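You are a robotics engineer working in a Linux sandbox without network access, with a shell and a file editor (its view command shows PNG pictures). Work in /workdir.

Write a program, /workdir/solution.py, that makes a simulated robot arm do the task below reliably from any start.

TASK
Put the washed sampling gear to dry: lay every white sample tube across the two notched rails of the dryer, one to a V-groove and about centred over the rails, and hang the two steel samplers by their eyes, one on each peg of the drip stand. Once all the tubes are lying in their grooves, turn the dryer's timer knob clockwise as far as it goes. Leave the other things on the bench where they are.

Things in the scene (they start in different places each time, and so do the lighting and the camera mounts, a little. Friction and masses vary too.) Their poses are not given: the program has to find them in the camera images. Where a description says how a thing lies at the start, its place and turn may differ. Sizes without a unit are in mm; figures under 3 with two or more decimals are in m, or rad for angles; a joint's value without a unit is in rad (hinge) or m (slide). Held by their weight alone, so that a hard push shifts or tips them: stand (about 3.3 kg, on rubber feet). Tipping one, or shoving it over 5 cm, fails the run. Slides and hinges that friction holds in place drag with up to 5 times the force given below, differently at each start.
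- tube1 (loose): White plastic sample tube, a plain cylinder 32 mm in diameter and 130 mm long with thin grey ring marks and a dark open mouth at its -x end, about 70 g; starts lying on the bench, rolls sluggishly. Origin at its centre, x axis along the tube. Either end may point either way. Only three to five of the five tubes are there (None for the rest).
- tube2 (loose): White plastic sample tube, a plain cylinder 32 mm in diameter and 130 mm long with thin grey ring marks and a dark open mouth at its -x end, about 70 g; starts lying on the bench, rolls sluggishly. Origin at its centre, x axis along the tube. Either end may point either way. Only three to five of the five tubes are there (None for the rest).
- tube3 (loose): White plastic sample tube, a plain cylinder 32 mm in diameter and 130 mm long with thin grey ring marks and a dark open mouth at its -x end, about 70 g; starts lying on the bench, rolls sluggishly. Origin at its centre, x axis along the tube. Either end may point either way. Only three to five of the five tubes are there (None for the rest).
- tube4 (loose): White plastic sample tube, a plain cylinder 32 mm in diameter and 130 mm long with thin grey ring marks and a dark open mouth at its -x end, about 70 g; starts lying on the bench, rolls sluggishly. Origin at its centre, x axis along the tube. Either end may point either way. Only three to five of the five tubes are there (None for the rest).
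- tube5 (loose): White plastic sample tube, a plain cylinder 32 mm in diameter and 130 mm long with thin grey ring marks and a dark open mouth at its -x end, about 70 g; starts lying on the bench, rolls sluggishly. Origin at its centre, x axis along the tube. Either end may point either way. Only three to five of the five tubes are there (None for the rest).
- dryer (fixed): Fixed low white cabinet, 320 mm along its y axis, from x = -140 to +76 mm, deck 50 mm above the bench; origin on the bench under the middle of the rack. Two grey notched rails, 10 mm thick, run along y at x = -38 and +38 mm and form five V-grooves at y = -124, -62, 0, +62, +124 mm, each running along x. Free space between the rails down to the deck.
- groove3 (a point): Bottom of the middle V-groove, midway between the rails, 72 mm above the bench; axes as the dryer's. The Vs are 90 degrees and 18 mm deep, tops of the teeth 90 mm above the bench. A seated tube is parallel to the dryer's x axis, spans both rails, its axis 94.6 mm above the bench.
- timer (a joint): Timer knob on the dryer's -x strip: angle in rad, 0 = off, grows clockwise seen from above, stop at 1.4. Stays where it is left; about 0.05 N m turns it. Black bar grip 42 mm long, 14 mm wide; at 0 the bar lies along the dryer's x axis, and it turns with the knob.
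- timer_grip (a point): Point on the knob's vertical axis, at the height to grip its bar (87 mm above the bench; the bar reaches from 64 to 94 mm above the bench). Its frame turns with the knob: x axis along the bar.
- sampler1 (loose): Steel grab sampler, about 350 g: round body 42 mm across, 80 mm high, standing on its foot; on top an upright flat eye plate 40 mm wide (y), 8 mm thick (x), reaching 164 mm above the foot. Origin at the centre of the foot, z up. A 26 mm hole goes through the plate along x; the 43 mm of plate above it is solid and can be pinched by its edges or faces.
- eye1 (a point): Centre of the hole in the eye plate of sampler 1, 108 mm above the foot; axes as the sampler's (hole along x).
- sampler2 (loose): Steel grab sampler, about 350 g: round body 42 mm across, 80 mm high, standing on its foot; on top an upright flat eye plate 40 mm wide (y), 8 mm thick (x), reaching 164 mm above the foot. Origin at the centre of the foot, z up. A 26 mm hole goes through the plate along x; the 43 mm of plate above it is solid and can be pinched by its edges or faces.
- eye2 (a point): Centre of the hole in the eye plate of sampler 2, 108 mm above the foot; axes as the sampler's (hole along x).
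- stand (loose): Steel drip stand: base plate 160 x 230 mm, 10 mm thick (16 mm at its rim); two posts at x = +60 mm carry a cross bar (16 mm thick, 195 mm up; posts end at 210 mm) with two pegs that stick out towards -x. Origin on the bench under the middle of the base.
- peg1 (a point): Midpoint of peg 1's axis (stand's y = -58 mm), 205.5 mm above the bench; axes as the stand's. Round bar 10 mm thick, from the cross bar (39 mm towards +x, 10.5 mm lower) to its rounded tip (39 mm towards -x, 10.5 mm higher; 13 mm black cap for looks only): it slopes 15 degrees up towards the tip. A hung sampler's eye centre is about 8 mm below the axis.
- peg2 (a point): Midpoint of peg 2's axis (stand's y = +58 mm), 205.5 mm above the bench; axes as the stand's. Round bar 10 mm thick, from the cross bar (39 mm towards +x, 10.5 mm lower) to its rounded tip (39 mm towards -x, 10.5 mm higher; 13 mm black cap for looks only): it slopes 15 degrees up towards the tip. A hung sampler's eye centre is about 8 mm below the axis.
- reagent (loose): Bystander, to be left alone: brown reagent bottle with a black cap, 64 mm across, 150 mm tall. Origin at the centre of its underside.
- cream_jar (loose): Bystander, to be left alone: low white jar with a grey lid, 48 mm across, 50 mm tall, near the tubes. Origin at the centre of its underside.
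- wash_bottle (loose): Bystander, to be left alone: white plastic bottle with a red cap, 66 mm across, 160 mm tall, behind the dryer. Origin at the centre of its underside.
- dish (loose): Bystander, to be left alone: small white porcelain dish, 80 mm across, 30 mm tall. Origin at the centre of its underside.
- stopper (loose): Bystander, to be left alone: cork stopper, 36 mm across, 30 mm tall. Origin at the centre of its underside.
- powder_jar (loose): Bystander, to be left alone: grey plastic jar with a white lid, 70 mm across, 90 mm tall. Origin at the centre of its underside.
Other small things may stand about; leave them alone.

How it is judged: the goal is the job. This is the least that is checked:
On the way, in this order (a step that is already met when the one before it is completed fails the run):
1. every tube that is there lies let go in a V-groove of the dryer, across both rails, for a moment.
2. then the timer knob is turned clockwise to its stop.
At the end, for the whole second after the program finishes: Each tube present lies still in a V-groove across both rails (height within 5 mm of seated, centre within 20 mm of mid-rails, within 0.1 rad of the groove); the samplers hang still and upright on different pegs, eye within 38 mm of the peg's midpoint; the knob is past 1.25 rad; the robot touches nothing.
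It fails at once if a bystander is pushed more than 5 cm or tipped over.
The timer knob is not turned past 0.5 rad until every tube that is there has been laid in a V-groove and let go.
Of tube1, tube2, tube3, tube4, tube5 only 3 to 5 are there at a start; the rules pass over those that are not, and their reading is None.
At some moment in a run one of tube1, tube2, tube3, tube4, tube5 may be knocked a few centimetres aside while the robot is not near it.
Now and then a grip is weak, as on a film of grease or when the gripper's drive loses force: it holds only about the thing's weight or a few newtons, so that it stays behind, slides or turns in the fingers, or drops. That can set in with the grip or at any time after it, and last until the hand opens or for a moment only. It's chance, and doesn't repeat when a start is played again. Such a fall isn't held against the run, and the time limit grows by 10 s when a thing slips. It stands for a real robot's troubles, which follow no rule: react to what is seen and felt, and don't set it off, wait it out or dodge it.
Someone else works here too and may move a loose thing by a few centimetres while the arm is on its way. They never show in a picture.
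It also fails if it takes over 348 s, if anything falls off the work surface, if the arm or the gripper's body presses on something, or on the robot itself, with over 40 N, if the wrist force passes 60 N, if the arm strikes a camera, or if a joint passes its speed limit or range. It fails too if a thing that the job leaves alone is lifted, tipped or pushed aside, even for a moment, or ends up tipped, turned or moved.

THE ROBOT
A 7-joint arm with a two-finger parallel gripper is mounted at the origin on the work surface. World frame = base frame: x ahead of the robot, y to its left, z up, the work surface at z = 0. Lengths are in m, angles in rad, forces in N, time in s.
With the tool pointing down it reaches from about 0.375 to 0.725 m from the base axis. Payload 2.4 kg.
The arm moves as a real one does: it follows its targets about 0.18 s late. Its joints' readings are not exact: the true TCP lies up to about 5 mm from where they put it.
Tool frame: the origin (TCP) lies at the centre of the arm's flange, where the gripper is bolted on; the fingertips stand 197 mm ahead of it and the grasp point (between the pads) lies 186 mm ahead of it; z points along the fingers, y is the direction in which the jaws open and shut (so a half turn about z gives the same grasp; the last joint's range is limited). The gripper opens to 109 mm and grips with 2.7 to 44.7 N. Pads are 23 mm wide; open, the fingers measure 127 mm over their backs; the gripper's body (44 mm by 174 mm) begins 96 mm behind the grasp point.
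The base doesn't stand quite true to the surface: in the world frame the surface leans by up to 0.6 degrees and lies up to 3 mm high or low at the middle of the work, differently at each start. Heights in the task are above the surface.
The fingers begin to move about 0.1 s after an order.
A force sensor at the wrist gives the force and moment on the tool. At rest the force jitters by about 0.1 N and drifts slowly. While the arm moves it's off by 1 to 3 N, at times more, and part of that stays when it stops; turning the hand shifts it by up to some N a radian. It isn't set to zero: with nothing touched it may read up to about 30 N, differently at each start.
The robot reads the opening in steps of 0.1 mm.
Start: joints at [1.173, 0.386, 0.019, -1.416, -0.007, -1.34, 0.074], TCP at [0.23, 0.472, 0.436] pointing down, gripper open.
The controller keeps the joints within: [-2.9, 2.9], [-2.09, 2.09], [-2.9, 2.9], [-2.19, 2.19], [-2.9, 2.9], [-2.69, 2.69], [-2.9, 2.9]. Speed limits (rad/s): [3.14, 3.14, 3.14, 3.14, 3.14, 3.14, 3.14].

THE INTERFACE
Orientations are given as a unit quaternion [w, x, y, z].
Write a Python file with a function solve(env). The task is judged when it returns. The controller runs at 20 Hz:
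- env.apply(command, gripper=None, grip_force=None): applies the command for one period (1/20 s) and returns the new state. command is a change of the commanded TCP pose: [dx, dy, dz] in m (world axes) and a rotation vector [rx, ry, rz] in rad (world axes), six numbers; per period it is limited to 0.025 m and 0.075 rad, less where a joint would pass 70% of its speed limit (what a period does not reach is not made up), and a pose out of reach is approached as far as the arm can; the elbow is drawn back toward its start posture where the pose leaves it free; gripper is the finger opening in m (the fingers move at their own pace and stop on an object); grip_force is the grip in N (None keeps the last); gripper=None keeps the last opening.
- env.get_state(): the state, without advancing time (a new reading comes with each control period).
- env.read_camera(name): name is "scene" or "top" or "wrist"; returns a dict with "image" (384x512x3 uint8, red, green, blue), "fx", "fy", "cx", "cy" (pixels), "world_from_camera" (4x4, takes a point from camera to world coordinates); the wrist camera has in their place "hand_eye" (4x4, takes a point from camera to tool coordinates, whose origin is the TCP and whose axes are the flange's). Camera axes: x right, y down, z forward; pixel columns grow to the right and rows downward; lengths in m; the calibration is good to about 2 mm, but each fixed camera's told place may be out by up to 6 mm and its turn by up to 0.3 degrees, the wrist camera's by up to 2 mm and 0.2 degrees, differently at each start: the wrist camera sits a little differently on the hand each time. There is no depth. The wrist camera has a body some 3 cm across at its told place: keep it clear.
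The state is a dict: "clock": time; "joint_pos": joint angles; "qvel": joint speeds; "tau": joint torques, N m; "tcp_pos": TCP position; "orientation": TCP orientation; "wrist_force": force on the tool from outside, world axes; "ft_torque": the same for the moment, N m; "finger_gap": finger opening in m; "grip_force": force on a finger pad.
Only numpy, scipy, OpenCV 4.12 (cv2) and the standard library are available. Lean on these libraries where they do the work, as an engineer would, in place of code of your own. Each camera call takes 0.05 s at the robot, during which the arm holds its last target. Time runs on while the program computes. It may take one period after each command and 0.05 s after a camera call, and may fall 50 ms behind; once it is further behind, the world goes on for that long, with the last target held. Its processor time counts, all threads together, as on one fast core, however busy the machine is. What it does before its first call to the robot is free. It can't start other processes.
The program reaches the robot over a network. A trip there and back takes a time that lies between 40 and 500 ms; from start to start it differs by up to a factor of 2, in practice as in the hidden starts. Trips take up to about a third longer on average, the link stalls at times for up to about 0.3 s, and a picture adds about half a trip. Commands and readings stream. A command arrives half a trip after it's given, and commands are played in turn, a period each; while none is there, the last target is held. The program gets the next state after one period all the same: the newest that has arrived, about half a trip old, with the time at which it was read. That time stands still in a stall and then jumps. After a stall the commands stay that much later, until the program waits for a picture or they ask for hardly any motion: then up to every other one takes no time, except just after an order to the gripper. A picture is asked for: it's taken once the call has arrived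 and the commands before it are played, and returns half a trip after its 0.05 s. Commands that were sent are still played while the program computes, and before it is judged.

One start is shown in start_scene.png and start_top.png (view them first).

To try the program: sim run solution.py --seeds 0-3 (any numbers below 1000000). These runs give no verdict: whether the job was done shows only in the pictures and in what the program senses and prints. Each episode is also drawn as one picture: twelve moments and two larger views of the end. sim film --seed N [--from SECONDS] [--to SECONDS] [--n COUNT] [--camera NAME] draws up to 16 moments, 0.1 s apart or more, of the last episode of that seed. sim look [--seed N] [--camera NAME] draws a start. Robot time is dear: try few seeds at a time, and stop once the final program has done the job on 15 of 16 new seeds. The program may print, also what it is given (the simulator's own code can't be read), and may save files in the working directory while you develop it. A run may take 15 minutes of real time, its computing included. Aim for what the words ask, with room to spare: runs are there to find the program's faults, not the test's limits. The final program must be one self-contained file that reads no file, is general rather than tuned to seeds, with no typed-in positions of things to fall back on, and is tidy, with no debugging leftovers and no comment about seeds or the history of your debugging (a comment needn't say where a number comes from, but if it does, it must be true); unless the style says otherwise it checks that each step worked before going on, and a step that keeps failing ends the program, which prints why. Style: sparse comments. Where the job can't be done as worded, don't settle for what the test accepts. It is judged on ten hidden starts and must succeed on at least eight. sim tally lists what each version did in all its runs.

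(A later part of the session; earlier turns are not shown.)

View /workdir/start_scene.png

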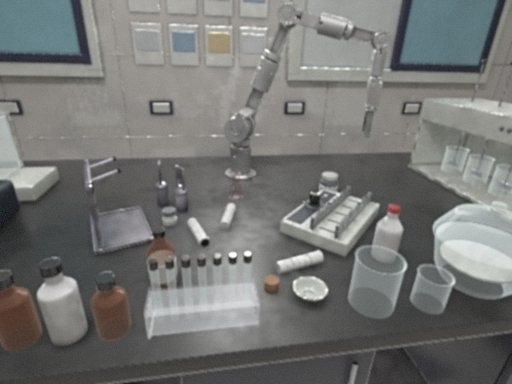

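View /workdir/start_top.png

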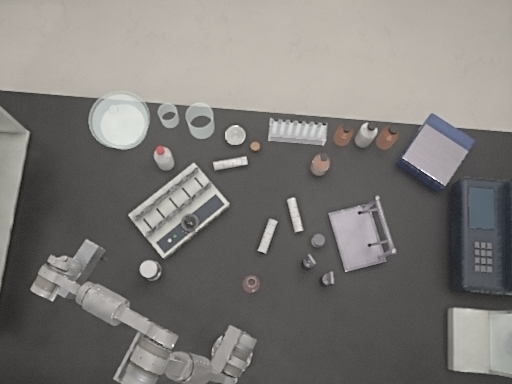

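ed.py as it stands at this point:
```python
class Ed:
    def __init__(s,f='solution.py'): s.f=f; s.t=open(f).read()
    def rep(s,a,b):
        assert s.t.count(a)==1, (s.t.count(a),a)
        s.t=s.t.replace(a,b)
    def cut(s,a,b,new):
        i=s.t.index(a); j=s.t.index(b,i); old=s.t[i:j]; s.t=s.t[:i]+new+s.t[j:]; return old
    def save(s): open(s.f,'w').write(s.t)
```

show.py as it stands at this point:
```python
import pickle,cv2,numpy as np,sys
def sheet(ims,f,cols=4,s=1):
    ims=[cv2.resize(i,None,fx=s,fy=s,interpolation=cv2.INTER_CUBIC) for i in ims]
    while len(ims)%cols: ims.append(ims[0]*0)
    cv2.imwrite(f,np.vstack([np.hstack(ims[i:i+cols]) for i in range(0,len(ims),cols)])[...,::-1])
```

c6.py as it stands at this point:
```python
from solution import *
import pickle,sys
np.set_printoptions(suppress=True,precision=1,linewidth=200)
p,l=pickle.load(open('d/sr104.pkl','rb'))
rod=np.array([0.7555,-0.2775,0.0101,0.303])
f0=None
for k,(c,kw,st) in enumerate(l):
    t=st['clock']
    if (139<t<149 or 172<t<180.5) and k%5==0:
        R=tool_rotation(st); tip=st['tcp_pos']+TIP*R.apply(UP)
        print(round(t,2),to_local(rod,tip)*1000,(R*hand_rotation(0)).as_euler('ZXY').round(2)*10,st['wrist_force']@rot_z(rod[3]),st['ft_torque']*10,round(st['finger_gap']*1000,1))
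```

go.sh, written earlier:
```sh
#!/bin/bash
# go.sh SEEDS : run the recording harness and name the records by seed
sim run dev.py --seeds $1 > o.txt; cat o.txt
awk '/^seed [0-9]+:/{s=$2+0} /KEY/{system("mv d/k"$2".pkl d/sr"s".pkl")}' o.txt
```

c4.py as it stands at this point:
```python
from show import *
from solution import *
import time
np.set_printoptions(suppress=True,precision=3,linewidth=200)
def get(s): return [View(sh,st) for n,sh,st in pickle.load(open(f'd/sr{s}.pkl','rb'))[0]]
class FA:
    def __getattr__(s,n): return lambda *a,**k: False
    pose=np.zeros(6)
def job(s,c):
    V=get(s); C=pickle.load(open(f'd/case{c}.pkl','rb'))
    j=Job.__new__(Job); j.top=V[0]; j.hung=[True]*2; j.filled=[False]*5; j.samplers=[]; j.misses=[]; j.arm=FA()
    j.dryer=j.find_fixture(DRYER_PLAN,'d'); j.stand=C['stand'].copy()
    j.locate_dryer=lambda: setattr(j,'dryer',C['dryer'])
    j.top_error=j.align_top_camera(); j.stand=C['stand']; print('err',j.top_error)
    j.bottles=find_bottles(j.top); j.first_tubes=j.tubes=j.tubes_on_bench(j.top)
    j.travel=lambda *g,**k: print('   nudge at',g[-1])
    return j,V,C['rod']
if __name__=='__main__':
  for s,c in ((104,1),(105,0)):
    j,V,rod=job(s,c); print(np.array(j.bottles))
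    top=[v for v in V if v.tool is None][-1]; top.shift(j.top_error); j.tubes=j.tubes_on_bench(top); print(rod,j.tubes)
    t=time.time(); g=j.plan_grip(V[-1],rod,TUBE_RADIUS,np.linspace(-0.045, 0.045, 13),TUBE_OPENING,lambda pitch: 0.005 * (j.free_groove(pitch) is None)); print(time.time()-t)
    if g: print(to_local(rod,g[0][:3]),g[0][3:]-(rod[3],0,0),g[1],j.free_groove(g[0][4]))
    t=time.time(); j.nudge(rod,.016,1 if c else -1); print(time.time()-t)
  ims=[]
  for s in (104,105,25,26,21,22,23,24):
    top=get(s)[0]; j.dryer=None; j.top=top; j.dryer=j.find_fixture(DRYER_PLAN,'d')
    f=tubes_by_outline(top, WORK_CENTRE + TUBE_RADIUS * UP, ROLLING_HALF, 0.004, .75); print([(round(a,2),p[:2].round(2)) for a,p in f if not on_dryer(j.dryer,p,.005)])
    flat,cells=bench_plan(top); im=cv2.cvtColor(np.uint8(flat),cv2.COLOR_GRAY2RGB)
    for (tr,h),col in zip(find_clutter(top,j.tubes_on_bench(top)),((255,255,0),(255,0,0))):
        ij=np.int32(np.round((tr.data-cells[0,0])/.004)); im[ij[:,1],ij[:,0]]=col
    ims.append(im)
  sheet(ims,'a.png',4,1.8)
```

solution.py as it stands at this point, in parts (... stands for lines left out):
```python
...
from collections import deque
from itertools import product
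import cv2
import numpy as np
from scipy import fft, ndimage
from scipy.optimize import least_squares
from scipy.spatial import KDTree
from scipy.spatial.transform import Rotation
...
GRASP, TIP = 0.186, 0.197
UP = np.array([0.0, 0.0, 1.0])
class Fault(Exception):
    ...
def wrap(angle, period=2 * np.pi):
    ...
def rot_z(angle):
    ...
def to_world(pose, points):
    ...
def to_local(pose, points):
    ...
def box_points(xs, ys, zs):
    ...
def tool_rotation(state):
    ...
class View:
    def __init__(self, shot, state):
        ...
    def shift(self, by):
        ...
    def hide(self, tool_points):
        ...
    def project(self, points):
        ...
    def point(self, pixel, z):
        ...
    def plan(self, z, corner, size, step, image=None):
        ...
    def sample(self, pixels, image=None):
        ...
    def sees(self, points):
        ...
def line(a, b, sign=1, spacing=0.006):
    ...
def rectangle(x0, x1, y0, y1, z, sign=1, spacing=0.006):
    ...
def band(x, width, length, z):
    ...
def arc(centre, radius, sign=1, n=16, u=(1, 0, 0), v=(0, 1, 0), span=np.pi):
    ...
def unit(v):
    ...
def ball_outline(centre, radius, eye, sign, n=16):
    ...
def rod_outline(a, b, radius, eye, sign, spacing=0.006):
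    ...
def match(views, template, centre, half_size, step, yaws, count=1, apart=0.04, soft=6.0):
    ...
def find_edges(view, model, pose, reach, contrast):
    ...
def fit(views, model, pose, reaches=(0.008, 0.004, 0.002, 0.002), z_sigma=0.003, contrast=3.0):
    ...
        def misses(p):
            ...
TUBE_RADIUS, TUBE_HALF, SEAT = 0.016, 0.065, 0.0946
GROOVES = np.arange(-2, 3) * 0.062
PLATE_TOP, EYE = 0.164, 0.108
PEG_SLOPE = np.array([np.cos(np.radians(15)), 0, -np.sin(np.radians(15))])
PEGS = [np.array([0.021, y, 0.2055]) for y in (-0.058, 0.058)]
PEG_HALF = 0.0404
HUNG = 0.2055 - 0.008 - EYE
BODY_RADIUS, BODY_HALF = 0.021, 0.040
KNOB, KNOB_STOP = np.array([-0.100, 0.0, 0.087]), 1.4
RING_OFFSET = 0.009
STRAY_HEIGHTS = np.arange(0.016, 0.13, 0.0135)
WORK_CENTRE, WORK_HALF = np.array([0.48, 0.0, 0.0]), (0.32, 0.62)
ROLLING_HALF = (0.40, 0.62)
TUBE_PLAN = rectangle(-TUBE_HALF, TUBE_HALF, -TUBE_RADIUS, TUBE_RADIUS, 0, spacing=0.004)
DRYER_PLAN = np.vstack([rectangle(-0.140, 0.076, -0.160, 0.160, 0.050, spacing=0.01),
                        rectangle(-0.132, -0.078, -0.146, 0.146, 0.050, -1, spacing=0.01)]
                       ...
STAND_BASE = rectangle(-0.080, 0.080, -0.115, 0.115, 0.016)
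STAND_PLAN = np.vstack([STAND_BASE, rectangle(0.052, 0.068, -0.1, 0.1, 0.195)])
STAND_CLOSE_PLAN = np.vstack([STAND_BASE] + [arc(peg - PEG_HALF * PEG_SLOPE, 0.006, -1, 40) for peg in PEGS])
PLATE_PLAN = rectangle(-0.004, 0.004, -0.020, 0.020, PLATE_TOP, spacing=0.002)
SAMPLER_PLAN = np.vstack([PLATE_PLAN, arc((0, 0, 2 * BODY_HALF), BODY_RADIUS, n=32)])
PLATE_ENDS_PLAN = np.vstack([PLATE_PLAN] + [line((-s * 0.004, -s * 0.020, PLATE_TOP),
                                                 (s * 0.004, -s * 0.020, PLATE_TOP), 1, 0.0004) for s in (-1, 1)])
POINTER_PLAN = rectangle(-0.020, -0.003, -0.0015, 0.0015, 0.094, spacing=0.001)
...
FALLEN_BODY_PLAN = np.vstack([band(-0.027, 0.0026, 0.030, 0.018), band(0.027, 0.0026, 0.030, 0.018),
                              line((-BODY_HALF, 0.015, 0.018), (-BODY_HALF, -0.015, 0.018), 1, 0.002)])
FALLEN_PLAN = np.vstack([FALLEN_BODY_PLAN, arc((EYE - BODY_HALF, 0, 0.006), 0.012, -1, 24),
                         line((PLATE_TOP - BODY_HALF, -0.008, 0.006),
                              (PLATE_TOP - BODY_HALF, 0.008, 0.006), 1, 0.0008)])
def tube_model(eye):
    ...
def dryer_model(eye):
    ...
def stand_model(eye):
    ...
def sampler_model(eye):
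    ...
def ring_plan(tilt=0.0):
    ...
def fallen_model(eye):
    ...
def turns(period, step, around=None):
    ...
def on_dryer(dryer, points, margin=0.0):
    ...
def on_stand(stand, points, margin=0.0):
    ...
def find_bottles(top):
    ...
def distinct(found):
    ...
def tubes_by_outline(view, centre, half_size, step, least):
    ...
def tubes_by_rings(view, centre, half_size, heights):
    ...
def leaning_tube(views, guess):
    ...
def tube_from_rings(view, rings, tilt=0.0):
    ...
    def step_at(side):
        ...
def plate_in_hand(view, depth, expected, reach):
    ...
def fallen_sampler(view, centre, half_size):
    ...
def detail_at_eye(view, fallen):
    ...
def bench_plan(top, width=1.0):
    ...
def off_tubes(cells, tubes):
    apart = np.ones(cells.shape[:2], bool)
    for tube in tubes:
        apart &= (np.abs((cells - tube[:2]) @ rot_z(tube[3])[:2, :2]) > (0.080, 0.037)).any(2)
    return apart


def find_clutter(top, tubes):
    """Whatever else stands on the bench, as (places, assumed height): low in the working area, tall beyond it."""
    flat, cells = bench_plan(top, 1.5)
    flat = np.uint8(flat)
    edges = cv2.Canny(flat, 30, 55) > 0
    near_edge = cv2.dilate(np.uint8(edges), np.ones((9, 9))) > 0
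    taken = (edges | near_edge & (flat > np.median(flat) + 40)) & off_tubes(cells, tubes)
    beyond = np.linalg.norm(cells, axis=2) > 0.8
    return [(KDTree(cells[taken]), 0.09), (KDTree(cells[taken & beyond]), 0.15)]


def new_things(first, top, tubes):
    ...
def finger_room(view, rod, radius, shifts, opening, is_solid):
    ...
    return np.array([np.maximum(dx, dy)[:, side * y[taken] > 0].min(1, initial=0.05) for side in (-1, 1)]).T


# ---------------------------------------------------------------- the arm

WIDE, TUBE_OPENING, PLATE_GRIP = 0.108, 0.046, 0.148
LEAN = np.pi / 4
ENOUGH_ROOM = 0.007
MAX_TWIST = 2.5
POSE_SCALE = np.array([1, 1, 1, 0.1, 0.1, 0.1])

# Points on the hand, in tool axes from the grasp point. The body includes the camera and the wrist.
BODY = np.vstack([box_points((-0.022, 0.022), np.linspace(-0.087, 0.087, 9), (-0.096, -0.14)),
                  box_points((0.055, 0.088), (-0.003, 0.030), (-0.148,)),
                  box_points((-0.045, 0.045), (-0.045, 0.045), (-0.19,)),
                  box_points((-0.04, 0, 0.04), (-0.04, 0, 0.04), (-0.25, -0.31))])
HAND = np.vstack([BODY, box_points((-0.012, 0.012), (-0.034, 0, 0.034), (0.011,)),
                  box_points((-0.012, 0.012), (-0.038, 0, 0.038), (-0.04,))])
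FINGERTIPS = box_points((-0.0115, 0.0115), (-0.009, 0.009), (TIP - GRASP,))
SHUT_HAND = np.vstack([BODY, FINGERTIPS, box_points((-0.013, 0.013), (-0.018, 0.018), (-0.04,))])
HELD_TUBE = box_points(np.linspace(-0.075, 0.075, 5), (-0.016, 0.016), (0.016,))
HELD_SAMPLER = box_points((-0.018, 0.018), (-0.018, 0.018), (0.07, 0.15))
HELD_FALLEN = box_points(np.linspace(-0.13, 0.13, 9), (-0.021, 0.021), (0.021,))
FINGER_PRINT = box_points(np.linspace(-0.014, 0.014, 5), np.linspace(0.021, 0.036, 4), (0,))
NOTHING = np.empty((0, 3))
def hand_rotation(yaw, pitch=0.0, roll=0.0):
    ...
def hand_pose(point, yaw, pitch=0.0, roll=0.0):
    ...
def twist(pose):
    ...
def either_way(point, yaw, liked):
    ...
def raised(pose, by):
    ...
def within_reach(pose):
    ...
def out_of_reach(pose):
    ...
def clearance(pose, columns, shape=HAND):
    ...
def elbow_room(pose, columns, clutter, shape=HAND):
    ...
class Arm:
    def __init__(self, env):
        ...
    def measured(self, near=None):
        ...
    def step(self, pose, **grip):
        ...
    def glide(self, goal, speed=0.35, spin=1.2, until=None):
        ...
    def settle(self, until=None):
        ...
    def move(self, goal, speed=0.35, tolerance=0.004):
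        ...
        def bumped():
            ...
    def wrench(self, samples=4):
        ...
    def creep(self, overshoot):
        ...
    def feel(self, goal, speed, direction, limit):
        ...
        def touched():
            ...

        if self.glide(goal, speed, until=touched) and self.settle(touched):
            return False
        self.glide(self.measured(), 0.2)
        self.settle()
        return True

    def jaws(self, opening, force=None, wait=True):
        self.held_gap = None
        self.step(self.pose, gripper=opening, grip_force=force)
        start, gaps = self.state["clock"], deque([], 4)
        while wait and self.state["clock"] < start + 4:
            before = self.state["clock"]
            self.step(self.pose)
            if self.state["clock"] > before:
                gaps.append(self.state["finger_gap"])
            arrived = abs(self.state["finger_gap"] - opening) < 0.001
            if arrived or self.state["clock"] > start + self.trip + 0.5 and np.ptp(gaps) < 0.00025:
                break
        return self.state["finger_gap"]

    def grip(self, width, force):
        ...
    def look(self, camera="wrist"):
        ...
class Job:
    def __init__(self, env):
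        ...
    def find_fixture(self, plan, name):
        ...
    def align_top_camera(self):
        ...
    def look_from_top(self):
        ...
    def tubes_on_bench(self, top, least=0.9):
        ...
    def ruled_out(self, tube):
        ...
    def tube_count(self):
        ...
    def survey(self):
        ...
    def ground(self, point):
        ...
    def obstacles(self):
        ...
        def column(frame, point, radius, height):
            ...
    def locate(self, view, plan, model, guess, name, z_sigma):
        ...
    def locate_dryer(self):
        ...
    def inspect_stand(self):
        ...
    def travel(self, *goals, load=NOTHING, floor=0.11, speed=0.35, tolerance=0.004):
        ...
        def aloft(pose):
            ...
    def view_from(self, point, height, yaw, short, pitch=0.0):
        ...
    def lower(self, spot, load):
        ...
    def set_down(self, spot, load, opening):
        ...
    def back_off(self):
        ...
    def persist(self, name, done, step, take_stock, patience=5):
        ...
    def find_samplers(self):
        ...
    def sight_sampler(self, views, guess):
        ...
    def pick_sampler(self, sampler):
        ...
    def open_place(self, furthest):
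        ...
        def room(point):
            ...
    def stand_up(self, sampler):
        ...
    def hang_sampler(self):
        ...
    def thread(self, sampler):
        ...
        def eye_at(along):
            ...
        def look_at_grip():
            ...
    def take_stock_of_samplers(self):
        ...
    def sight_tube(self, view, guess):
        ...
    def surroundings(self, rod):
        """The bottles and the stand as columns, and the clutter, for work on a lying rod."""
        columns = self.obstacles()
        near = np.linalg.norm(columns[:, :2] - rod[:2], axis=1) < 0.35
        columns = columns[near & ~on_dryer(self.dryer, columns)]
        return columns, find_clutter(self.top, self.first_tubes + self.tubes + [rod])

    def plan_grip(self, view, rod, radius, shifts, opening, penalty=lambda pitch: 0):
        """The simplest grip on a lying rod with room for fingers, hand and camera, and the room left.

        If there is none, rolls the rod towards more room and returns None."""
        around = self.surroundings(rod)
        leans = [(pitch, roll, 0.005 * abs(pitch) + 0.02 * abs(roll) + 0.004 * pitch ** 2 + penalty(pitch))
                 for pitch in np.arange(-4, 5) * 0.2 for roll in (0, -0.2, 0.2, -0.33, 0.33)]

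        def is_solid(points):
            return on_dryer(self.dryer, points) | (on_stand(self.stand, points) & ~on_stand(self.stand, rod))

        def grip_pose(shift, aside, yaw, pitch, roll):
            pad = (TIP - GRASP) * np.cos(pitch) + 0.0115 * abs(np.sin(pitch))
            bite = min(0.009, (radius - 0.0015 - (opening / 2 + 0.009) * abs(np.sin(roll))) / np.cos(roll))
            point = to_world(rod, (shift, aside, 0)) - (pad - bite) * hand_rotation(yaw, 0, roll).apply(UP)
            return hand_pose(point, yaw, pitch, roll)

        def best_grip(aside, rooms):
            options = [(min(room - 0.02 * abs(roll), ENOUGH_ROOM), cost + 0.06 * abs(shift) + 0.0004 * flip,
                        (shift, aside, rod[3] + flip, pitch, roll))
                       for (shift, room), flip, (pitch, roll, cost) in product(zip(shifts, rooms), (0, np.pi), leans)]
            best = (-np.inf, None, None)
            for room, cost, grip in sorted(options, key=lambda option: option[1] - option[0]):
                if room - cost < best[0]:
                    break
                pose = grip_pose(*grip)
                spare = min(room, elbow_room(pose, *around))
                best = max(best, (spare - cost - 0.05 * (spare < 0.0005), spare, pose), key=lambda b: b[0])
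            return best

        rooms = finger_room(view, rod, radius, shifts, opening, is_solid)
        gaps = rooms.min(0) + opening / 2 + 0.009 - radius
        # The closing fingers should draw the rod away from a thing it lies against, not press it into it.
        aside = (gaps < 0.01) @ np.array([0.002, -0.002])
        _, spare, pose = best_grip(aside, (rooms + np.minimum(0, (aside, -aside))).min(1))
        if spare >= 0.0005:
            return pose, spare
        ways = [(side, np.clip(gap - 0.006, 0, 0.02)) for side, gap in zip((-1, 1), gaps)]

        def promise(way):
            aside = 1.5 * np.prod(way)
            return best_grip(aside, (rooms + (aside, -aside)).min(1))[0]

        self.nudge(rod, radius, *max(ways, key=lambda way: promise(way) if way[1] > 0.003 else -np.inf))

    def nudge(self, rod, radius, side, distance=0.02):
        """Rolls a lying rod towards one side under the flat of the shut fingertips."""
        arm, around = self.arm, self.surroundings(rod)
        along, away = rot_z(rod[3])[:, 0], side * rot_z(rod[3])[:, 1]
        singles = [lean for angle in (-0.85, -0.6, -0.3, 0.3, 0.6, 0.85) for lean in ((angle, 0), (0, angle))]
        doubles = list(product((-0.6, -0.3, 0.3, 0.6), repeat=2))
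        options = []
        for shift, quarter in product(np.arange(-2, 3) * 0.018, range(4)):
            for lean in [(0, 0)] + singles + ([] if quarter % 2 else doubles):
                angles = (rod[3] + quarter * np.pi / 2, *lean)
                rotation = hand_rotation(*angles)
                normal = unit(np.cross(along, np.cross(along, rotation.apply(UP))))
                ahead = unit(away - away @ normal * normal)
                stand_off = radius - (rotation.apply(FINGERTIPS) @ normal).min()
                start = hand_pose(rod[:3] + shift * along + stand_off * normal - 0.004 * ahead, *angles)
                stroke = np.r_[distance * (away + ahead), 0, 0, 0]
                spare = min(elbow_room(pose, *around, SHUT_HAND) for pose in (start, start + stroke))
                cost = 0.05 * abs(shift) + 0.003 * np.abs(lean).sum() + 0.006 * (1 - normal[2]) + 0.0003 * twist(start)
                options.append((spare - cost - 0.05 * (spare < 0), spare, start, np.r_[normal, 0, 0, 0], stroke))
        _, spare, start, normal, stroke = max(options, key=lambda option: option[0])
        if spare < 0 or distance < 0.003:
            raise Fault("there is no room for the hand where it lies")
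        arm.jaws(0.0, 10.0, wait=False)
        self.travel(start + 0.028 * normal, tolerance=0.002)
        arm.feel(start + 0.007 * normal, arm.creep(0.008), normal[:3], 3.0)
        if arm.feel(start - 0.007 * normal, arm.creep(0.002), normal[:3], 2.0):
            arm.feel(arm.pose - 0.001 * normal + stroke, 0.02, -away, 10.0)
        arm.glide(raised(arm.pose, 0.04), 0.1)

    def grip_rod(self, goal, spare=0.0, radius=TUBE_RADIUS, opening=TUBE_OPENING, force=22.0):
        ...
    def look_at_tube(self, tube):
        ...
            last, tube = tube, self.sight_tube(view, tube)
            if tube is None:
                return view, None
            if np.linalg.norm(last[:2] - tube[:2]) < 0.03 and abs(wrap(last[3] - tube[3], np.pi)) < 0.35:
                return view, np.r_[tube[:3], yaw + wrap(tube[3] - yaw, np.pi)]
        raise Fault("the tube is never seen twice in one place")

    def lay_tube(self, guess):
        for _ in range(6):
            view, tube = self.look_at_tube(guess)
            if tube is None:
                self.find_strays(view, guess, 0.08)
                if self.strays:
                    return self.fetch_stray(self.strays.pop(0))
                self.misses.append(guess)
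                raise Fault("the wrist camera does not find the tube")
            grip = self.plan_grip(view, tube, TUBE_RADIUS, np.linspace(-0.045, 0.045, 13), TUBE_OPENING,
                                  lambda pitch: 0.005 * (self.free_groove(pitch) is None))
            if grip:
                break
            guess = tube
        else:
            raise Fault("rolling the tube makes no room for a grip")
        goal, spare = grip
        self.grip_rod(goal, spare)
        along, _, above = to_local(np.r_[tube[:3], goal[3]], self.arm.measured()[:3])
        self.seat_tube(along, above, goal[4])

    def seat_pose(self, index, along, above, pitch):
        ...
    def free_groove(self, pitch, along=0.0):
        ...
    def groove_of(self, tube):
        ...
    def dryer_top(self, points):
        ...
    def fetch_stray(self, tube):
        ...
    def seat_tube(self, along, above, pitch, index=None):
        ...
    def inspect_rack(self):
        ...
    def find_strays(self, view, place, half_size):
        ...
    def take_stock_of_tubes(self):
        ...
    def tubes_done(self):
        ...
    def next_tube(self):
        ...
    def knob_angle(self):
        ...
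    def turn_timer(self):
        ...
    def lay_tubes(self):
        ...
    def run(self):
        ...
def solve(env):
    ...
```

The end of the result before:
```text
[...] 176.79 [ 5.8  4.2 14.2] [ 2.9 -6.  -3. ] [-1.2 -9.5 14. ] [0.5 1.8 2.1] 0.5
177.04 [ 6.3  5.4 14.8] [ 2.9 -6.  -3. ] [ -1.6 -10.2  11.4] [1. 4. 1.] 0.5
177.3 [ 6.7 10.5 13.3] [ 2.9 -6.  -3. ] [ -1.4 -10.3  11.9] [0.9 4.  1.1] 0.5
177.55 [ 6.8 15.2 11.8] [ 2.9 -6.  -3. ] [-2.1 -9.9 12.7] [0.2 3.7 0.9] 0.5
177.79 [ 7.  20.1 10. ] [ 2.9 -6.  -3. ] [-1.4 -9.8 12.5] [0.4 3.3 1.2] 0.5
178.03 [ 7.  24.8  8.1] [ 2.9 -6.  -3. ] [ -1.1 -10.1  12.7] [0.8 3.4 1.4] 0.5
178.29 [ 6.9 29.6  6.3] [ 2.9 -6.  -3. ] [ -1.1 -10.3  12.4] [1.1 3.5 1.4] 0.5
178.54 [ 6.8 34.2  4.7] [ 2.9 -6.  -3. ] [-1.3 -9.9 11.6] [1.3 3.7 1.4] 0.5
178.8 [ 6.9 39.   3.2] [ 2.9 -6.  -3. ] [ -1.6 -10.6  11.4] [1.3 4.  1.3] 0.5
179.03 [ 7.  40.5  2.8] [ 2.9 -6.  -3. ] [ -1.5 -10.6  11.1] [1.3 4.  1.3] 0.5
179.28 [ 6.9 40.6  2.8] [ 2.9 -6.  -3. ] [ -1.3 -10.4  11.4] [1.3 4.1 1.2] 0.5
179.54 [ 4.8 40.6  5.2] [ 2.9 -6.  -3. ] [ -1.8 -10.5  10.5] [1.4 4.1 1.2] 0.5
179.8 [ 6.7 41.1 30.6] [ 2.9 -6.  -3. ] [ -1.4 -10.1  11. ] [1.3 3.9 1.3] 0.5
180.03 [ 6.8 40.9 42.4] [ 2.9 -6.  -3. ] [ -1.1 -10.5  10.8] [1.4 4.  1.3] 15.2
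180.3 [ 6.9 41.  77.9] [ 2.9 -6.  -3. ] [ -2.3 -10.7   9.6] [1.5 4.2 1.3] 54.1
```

```bash
cd /workdir && cat > /tmp/e5.py <<'E'
import sys
sys.path.insert(0,'/workdir')
from ed import Ed
e=Ed()
e.rep("def find_clutter(top, tubes):","def find_clutter(top, tubes, bottles):")
e.rep("    beyond = np.linalg.norm(cells",'''    for (x, y, radius, height), share in product(bottles, (0, 0.4, 0.8)):
        seen_at = top.point(top.project((x, y, share * height)), 0.02)
        taken &= np.linalg.norm(cells - seen_at[:2], axis=2) > radius + 0.008
    beyond = np.linalg.norm(cells''')
e.rep("self.first_tubes + self.tubes + [rod])","self.first_tubes + self.tubes + [rod], self.bottles)")
e.rep("    def jaws(self",'''    def rub(self, stroke, normal, rest, press=3.0):
        """Moves slowly by stroke while pressing lightly on a surface with the given normal."""
        steps = int(np.linalg.norm(stroke) / 0.0005)
        self.step(self.pose - 0.001 * normal)
        for _ in range(steps):
            force = self.state["wrist_force"] - rest
            if np.linalg.norm(force) > 4 * press:
                break
            self.step(self.pose + stroke / steps + 3e-5 * (force @ normal[:3] - press) * normal)
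        self.settle()

    def jaws(self''')
e.rep('''        if arm.feel(start - 0.007 * normal, arm.creep(0.002), normal[:3], 2.0):
            arm.feel(arm.pose - 0.001 * normal + stroke, 0.02, -away, 10.0)
''','''        rest = arm.wrench()[:3]
        if arm.feel(start - 0.009 * normal, arm.creep(0.0015), normal[:3], 1.5):
            arm.rub(stroke, normal, rest)
''')
e.rep('''                stand_off = radius - (rotation.apply(FINGERTIPS) @ normal).min()
                start = hand_pose(rod[:3] + shift * along + stand_off * normal - 0.004 * ahead, *angles)
''','''                tips = rotation.apply(FINGERTIPS)
                over = (radius - (tips @ normal).min()) * normal - ((tips @ ahead).max() - 0.005) * ahead
                start = hand_pose(rod[:3] + shift * along + over, *angles)
''')
e.rep("side, distance=0.02)","side, distance=NUDGE)")
e.rep("np.clip(gap - 0.006, 0, 0.02)","np.clip(gap - 0.006, 0, NUDGE)")
e.rep("ENOUGH_ROOM = 0.007\n","ENOUGH_ROOM, NUDGE = 0.007, 0.018\n")
e.rep("0.006 * (1 - normal[2])","0.03 * (1 - normal[2])")
e.rep("    def lay_tube(self, guess):\n        for _ in range(6):","    def lay_tube(self, guess):\n        for _ in range(7):")
e.save()
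E
python3 /tmp/e5.py; sed -i 's/find_clutter(top,j.tubes_on_bench(top))/find_clutter(top,j.tubes_on_bench(top),find_bottles(top))/' c4.py; sed -i 's/d=.02/d=.018/' c5.py; git status 2>/dev/null | head -1; python3 c5.py | tail -20
cat >> hook.py <<'E'
def run(self):
    self.find_samplers(); self.survey()
    while self.arm.state['clock']<33: self.arm.step(self.arm.pose)
    self.survey()
    self.tubes=tubes=self.tubes_on_bench(self.top)
    t=max(tubes,key=lambda t:min(np.linalg.norm(t[:2]-f[:2]) for f in self.first_tubes))
    self.lay_tube(t); self.inspect_rack(); print(self.filled,self.strays)
Job.run=run
E
./go.sh 104
```

```text
104 [ 0.734 -0.27   0.016  0.77 ] 0.78 nudges 0 (np.float64(0.022), array([ 0.  , -0.33]), 4)
104 [ 0.172 -0.247  0.016  1.61 ] 0.3 nudges 0 (np.float64(0.0), array([-0.4,  0. ]), 4)
105 [0.303 0.043 0.016 1.82 ] 0.31 nudges 0 (np.float64(-0.008), array([0.2, 0.2]), 4)
25 [ 0.322 -0.081  0.016  2.17 ] 0.33 nudges 0 (np.float64(-0.0), array([-0.2,  0. ]), 4)
seed 104: ran (59.53 s, 1.05 s of it while the program computed)
  peaks (forces smoothed over 0.04 s; joint_speed as a share of its limit): {'wrist_N': 5.09, 'joint_speed': 0.43}; upsets: ['tube1 knocked at 29.1 s']
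  printed:
    39 rod [ 0.7554 -0.2776  0.0113  0.3036] (array([0.03  , 0.0041, 0.0063]), array([ 0.  , -0.33]), np.float64(0.0016))
    [False, False, False, False, True] []
    KEY 63007
seed 104 drawn, picture: /workdir/pics/film_57_104.png
1 run
Traceback (most recent call last):
  File "/workdir/c5.py", line 37, in <module>
    try: g=j.plan_grip(None,rod,TUBE_RADIUS,np.linspace(-0.045, 0.045, 13),TUBE_OPENING,lambda pitch: 0.005 * (j.free_groove(pitch) is None))
           ~~~~~~~~~~~^^^^^^^^^^^^^^^^^^^^^^^^^^^^^^^^^^^^^^^^^^^^^^^^^^^^^^^^^^^^^^^^^^^^^^^^^^^^^^^^^^^^^^^^^^^^^^^^^^^^^^^^^^^^^^^^^^^^^^^
  File "/workdir/solution.py", line 1117, in plan_grip
    self.nudge(rod, radius, *max(ways, key=lambda way: promise(way) if way[1] > 0.003 else -np.inf))
    ~~~~~~~~~~^^^^^^^^^^^^^^^^^^^^^^^^^^^^^^^^^^^^^^^^^^^^^^^^^^^^^^^^^^^^^^^^^^^^^^^^^^^^^^^^^^^^^^
  File "/workdir/c5.py", line 35, in nud
    def nud(r,rad,sd,d=.018): Job.nudge(j,r,rad,sd,d); mv.append(sd*d*.85)
                              ~~~~~~~~~^^^^^^^^^^^^^^
  File "/workdir/solution.py", line 1145, in nudge
    rest = arm.wrench()[:3]
           ~~~~~~~~~~~~^^^^
TypeError: 'bool' object is not subscriptable
```

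```bash
cd /workdir && sed -i 's/    pose=np.zeros(6)/    pose=np.zeros(6)\n    def wrench(s): return np.zeros(6)/' c4.py; python3 c5.py | tail -16
sim film --seed 104 --from 33 --to 59 --n 2 --camera top
cat > hook.py <<'E'
_er=elbow_room
def run(self):
    global elbow_room
    self.find_samplers()
    t=min(self.tubes,key=lambda p:abs(np.hypot(*p[:2])-0.55))
    view,t=self.look_at_tube(t)
    for want,side in (((0,0),1),((0.3,0.6),-1),((0,0.3),1),((0.6,0),-1),((0.85,0),1)):
        def er(pose,*a):
            ok=np.allclose(np.abs(pose[4:]),want) and (want[1] or not want[0] or abs(np.sin(pose[3]-t[3]))>.5)
            ok=ok and side*(hand_rotation(*pose[3:]).apply(UP)@rot_z(t[3])[:,1])<0.01
            return _er(pose,*a) if ok else -1
        elbow_room=er
        try: self.nudge(t,TUBE_RADIUS,side)
        except Fault as f: print(f)
        view,n=self.look_at_tube(t.copy()); print(round(self.arm.state['clock']),want,side,to_local(t,n[:3]),n[3]-t[3]); t=n
Job.run=run
E
./go.sh 107
python3 -c "
import cv2,numpy as np,glob
im=cv2.imread(sorted(glob.glob('pics/part_*_104.png'),key=lambda f:int(f.split('_')[1]))[-1]); a,b=im[100:360,110:450],im[100:360,710:1050]
d=np.dstack([a.mean(2),a.mean(2),b.mean(2)]).astype(np.uint8)
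cv2.imwrite('a.png',cv2.resize(np.hstack([b,d]),None,fx=2.2,fy=2.2,interpolation=cv2.INTER_CUBIC))"
```

View /workdir/a.png

```text
25 [ 0.322 -0.081  0.016  2.17 ] 0.33 nudges 0 (np.float64(-0.0), array([-0.2,  0. ]), 4)
25 [ 0.785 -0.149  0.016  1.47 ] 0.8 nudges 2 (np.float64(-0.045), array([ 0.2 , -0.33]), 4)
25 [ 0.788 -0.109  0.016  1.61 ] 0.8 nudges 1 (np.float64(0.037), array([0.4, 0. ]), 4)
26 [ 0.181 -0.146  0.016  1.47 ] 0.23 nudges 0 (np.float64(-0.03), array([-0.6,  0. ]), 4)
21 [ 0.147 -0.179  0.016  1.75 ] 0.23 nudges 0 (np.float64(0.045), array([-0.4,  0. ]), 4)
21 [ 0.738 -0.187  0.016  0.98 ] 0.76 nudges 0 (np.float64(0.007), array([ 0. , -0.2]), 4)
21 [ 0.34  -0.139  0.016  1.82 ] 0.37 nudges 0 (np.float64(0.0), array([0.2, 0. ]), 4)
22 [0.263 0.106 0.016 0.91 ] 0.28 nudges 0 (np.float64(0.0), array([-0.4,  0. ]), 4)
22 [ 0.723 -0.264  0.016  0.14 ] 0.77 nudges 0 (np.float64(0.045), array([ 0.  , -0.33]), 4)
22 [ 0.731 -0.185  0.016  1.47 ] 0.75 nudges 0 (np.float64(-0.0), array([ 0. , -0.2]), 4)
22 [ 0.279 -0.139  0.016  1.47 ] 0.31 nudges 0 (np.float64(-0.015), array([0.4, 0. ]), 4)
24 [0.231 0.131 0.016 1.4  ] 0.27 nudges 0 (np.float64(0.037), array([-0.4,  0. ]), 4)
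24 [ 0.299 -0.083  0.016  1.68 ] 0.31 nudges 0 (np.float64(-0.015), array([0.4, 0. ]), 4)
24 [ 0.716 -0.264  0.016  0.07 ] 0.76 nudges 1 (np.float64(-0.045), array([ 0.8 , -0.33]), 4)
24 [ 0.695 -0.205  0.016  0.28 ] 0.72 nudges 0 (np.float64(-0.037), array([0.4, 0. ]), 4)
68 [0 4]
picture: /workdir/pics/part_8_104.png
seed 107: ran (101.67 s, 1.62 s of it while the program computed)
  peaks (forces smoothed over 0.04 s; joint_speed as a share of its limit): {'wrist_N': 10.41, 'joint_speed': 0.67}
  printed:
    33 (0, 0) 1 [-0.0006  0.0047 -0.    ] -9.801183866764429e-05
    49 (0.3, 0.6) -1 [-0.0009 -0.0125 -0.    ] 0.07525864514289432
    66 (0, 0.3) 1 [0.0003 0.0047 0.0001] -0.0002643627877598198
    84 (0.6, 0) -1 [ 0.0011 -0.0153 -0.0001] 0.0059361964065269834
    100 (0.85, 0) 1 [-0.0015 -0.0087  0.0001] -0.07394906103365384
    KEY 42691
seed 107 drawn, picture: /workdir/pics/film_58_107.png
1 run
```

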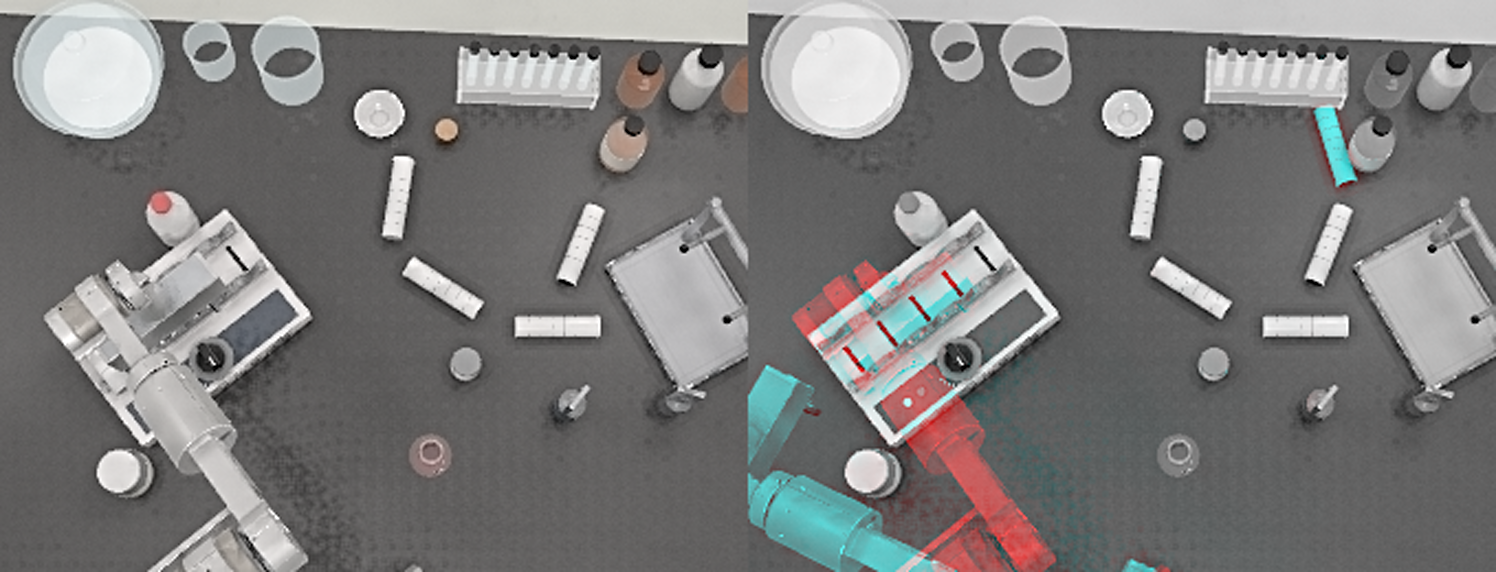

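```bash
cd /workdir && cat > c6.py <<'E'
from solution import *
from show import sheet
import pickle,sys
np.set_printoptions(suppress=True,precision=1,linewidth=200)
p,l=pickle.load(open('d/sr107.pkl','rb'))
sheet([c['image'] for n,c,s in p[-6:]],'a.png',3)
for a,b in ((24,31),(91,98)):
  ref=None
  for k,(c,kw,st) in enumerate(l):
    t=st['clock']
    if a<t<b and k%5==0:
        R=tool_rotation(st); tip=st['tcp_pos']+TIP*R.apply(UP)
        if ref is None: ref=(tip,st['wrist_force']); print(tip*1000)
        print(round(t,2),(tip-ref[0])*1000,st['wrist_force']-ref[1])
E
python3 c6.py
```

View /workdir/a.png

```text
[ 525.8 -139.7   33.2]
24.06 [0. 0. 0.] [0. 0. 0.]
24.29 [ 0.2 -0.  -0.6] [-0.6  0.1  0.1]
24.56 [-0.2  0.  -1.7] [-0.5 -0.1  0. ]
24.81 [-0.4  0.1 -2.6] [-0.4  0.1 -0.2]
25.06 [-0.5  0.1 -3.4] [-0.6  0.5  0.1]
25.31 [-0.4 -0.2 -3.7] [-1.  -0.2  3.6]
25.56 [-0.1 -0.8 -3.8] [-1.2  0.   8.2]
25.8 [ 0.2 -1.5 -3.8] [-0.9 -0.2  9.5]
26.02 [-0.2 -0.8 -3.8] [-0.8  0.3  9.3]
26.31 [-0.3 -0.5 -3.8] [-0.9 -0.3  8.4]
26.55 [-0.8  0.8 -3.9] [-1.  -0.4  9.7]
26.81 [-2.3  4.5 -4.1] [-0.8  0.3  5.9]
27.06 [-3.5  7.2 -3.7] [-0.3 -0.2  0.1]
27.3 [-4.5  9.4 -2. ] [-0.7 -0.5 -0. ]
27.56 [-5.1 11.7 -1.6] [-0.5 -0.3 -0.3]
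27.81 [-5.9 13.9 -1.9] [-0.5 -0.  -0.3]
28.06 [-6.9 16.2 -2.3] [-0.7 -0.  -0.4]
28.3 [-7.8 18.5 -2.8] [-0.5 -0.2 -0.1]
28.54 [-8.7 20.7 -3.3] [-0.2 -0.1 -0.3]
28.8 [-9.7 23.1 -3.7] [-0.8 -0.2  0. ]
29.06 [-10.6  25.5  -4.2] [-0.5  0.4  0.1]
29.31 [-11.5  27.6  -4.6] [-0.5  0.2 -0.2]
29.53 [-12.3  29.7  -5. ] [-0.7 -0.3 -0.1]
29.81 [-13.4  32.2  -5.5] [-0.5  0.   0.3]
30.04 [-13.7  32.9  -5.6] [-0.6 -0.3 -0.1]
30.27 [-13.7  33.   -5.5] [-0.8 -0.3  0. ]
30.56 [-14.8  33.2   9. ] [-0.2 -0.3 -0.3]
30.8 [-13.6  33.2  29.1] [-0.8  0.2  0. ]
[ 526.1 -139.5   32.6]
91.01 [0. 0. 0.] [0. 0. 0.]
91.28 [ 0.1 -1.3 -0.4] [-0.5  0.1 -0.3]
91.49 [ 0.3 -1.9 -0.8] [-0.3  0.1 -0.2]
91.78 [ 0.7 -2.4 -1.3] [-0.3  0.2  0. ]
92.03 [ 1.  -2.9 -1.7] [-0.4  0.3 -0.2]
92.28 [ 1.1 -3.6 -2.5] [-0.2  0.1  0.1]
92.51 [ 1.3 -4.1 -3.1] [-0.3  0.3 -0.5]
92.75 [ 1.6 -4.7 -3.6] [-0.8  0.3 -0.3]
93.02 [ 1.9 -5.2 -4.2] [-0.3  0.4 -0.1]
93.28 [ 2.1 -5.8 -4.7] [-0.3 -0.  -0.2]
93.49 [ 2.3 -6.2 -5.2] [-0.3  0.2  0.1]
93.76 [ 2.6 -6.8 -5.6] [-0.7  0.5  1. ]
94.03 [ 3.1 -6.5 -6.2] [-0.6  0.4  0.7]
94.27 [ 3.2 -7.6 -6.7] [-0.1  0.3  0.7]
94.53 [ 3.3 -8.5 -7.3] [-0.6  0.8  1. ]
94.78 [ 3.4 -9.1 -7.8] [-0.7  0.8  1. ]
95.03 [ 3.7 -9.6 -8.4] [-0.4  0.9  1.1]
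95.28 [  3.9 -10.1  -8.9] [-0.3  0.7  1.1]
95.49 [  4.3 -10.5  -9.3] [-0.4  0.8  1.3]
95.78 [  4.7 -10.9  -9.7] [-0.5  0.8  1.2]
96.03 [  4.7 -10.9  -9.8] [-0.6  0.8  1.1]
96.23 [  3.6 -11.2  -8.1] [-0.3  0.4 -0.9]
96.53 [  4.  -13.1  15. ] [-0.4  0.8  0.1]
96.78 [  4.6 -10.8  23.7] [-0.6  0.   0.5]
97.02 [  4.6 -10.6  33.3] [-0.6  0.4 -0.3]
97.28 [  5.1 -10.9  63. ] [-1.2  0.7  1.2]
97.52 [ 6.6 -8.5 71.1] [-0.6  0.8  0.1]
97.75 [  1.7 -12.4  71.7] [-0.8 -0.3  0.1]
```

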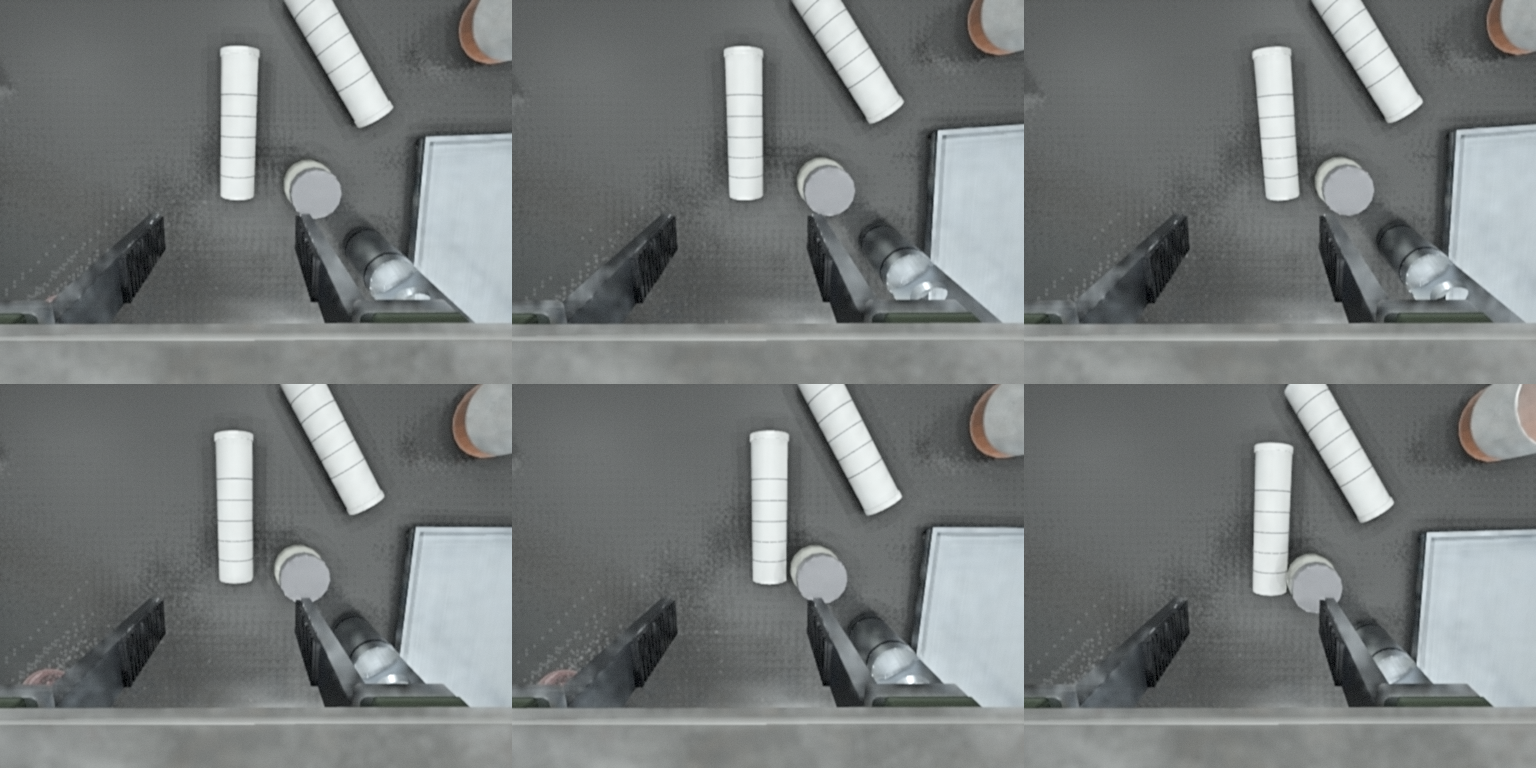

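```bash
cd /workdir && cat > /tmp/e6.py <<'E'
import sys
sys.path.insert(0,'/workdir')
from ed import Ed
e=Ed()
e.cut("    def rub(self","    def jaws(self",'''    def rub(self, stroke, normal, rest):
        """Moves slowly by stroke, closing in on a surface with the given normal whenever it presses too lightly."""
        steps = int(np.linalg.norm(stroke) / 0.0005)
        self.step(self.pose - 0.0007 * normal)
        for _ in range(steps):
            force = self.state["wrist_force"] - rest
            if np.linalg.norm(force) > 18:
                break
            self.step(self.pose + stroke / steps + 3e-5 * min(force @ normal[:3] - 3.0, 0) * normal)
        self.settle()

''')
e.rep('''        singles = [lean for angle in (-0.85, -0.6, -0.3, 0.3, 0.6, 0.85) for lean in ((angle, 0), (0, angle))]
        doubles = list(product((-0.6, -0.3, 0.3, 0.6), repeat=2))
        options = []
        for shift, quarter in product(np.arange(-2, 3) * 0.018, range(4)):
            for lean in [(0, 0)] + singles + ([] if quarter % 2 else doubles):
''','''        leans = list(product(np.arange(-2, 3) * 0.3, repeat=2))
        options = []
        for shift, quarter in product(np.arange(-2, 3) * 0.018, range(4)):
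            for lean in [lean for lean in leans if quarter % 2 == 0 or 0 in lean]:
''')
e.save()
E
python3 /tmp/e6.py; python3 c5.py | tail -1; sed -i 's/(((0,0),1),((0.3,0.6),-1),((0,0.3),1),((0.6,0),-1),((0.85,0),1))/(((0,0),1),((0.3,0.6),1),((0,0.3),-1),((0.3,0),1))/' hook.py; ./go.sh 107
```

```text
68 [0 4]
seed 107: ran (85.39 s, 1.41 s of it while the program computed)
  peaks (forces smoothed over 0.04 s; joint_speed as a share of its limit): {'wrist_N': 15.35, 'joint_speed': 0.52}; upsets: ['tube3 knocked at 65.7 s']
  printed:
    33 (0, 0) 1 [ 0.0011  0.0169 -0.    ] -0.002350792776993793
    49 (0.3, 0.6) 1 [ 0.0009  0.0116 -0.0002] -0.03762955965503195
    67 (0, 0.3) -1 [-0.0003 -0.0153 -0.0001] 0.001575200510171182
    84 (0.3, 0) 1 [0.0009 0.0169 0.0002] -0.0028253939639295567
    KEY 42691
seed 107 drawn, picture: /workdir/pics/film_59_107.png
1 run
```

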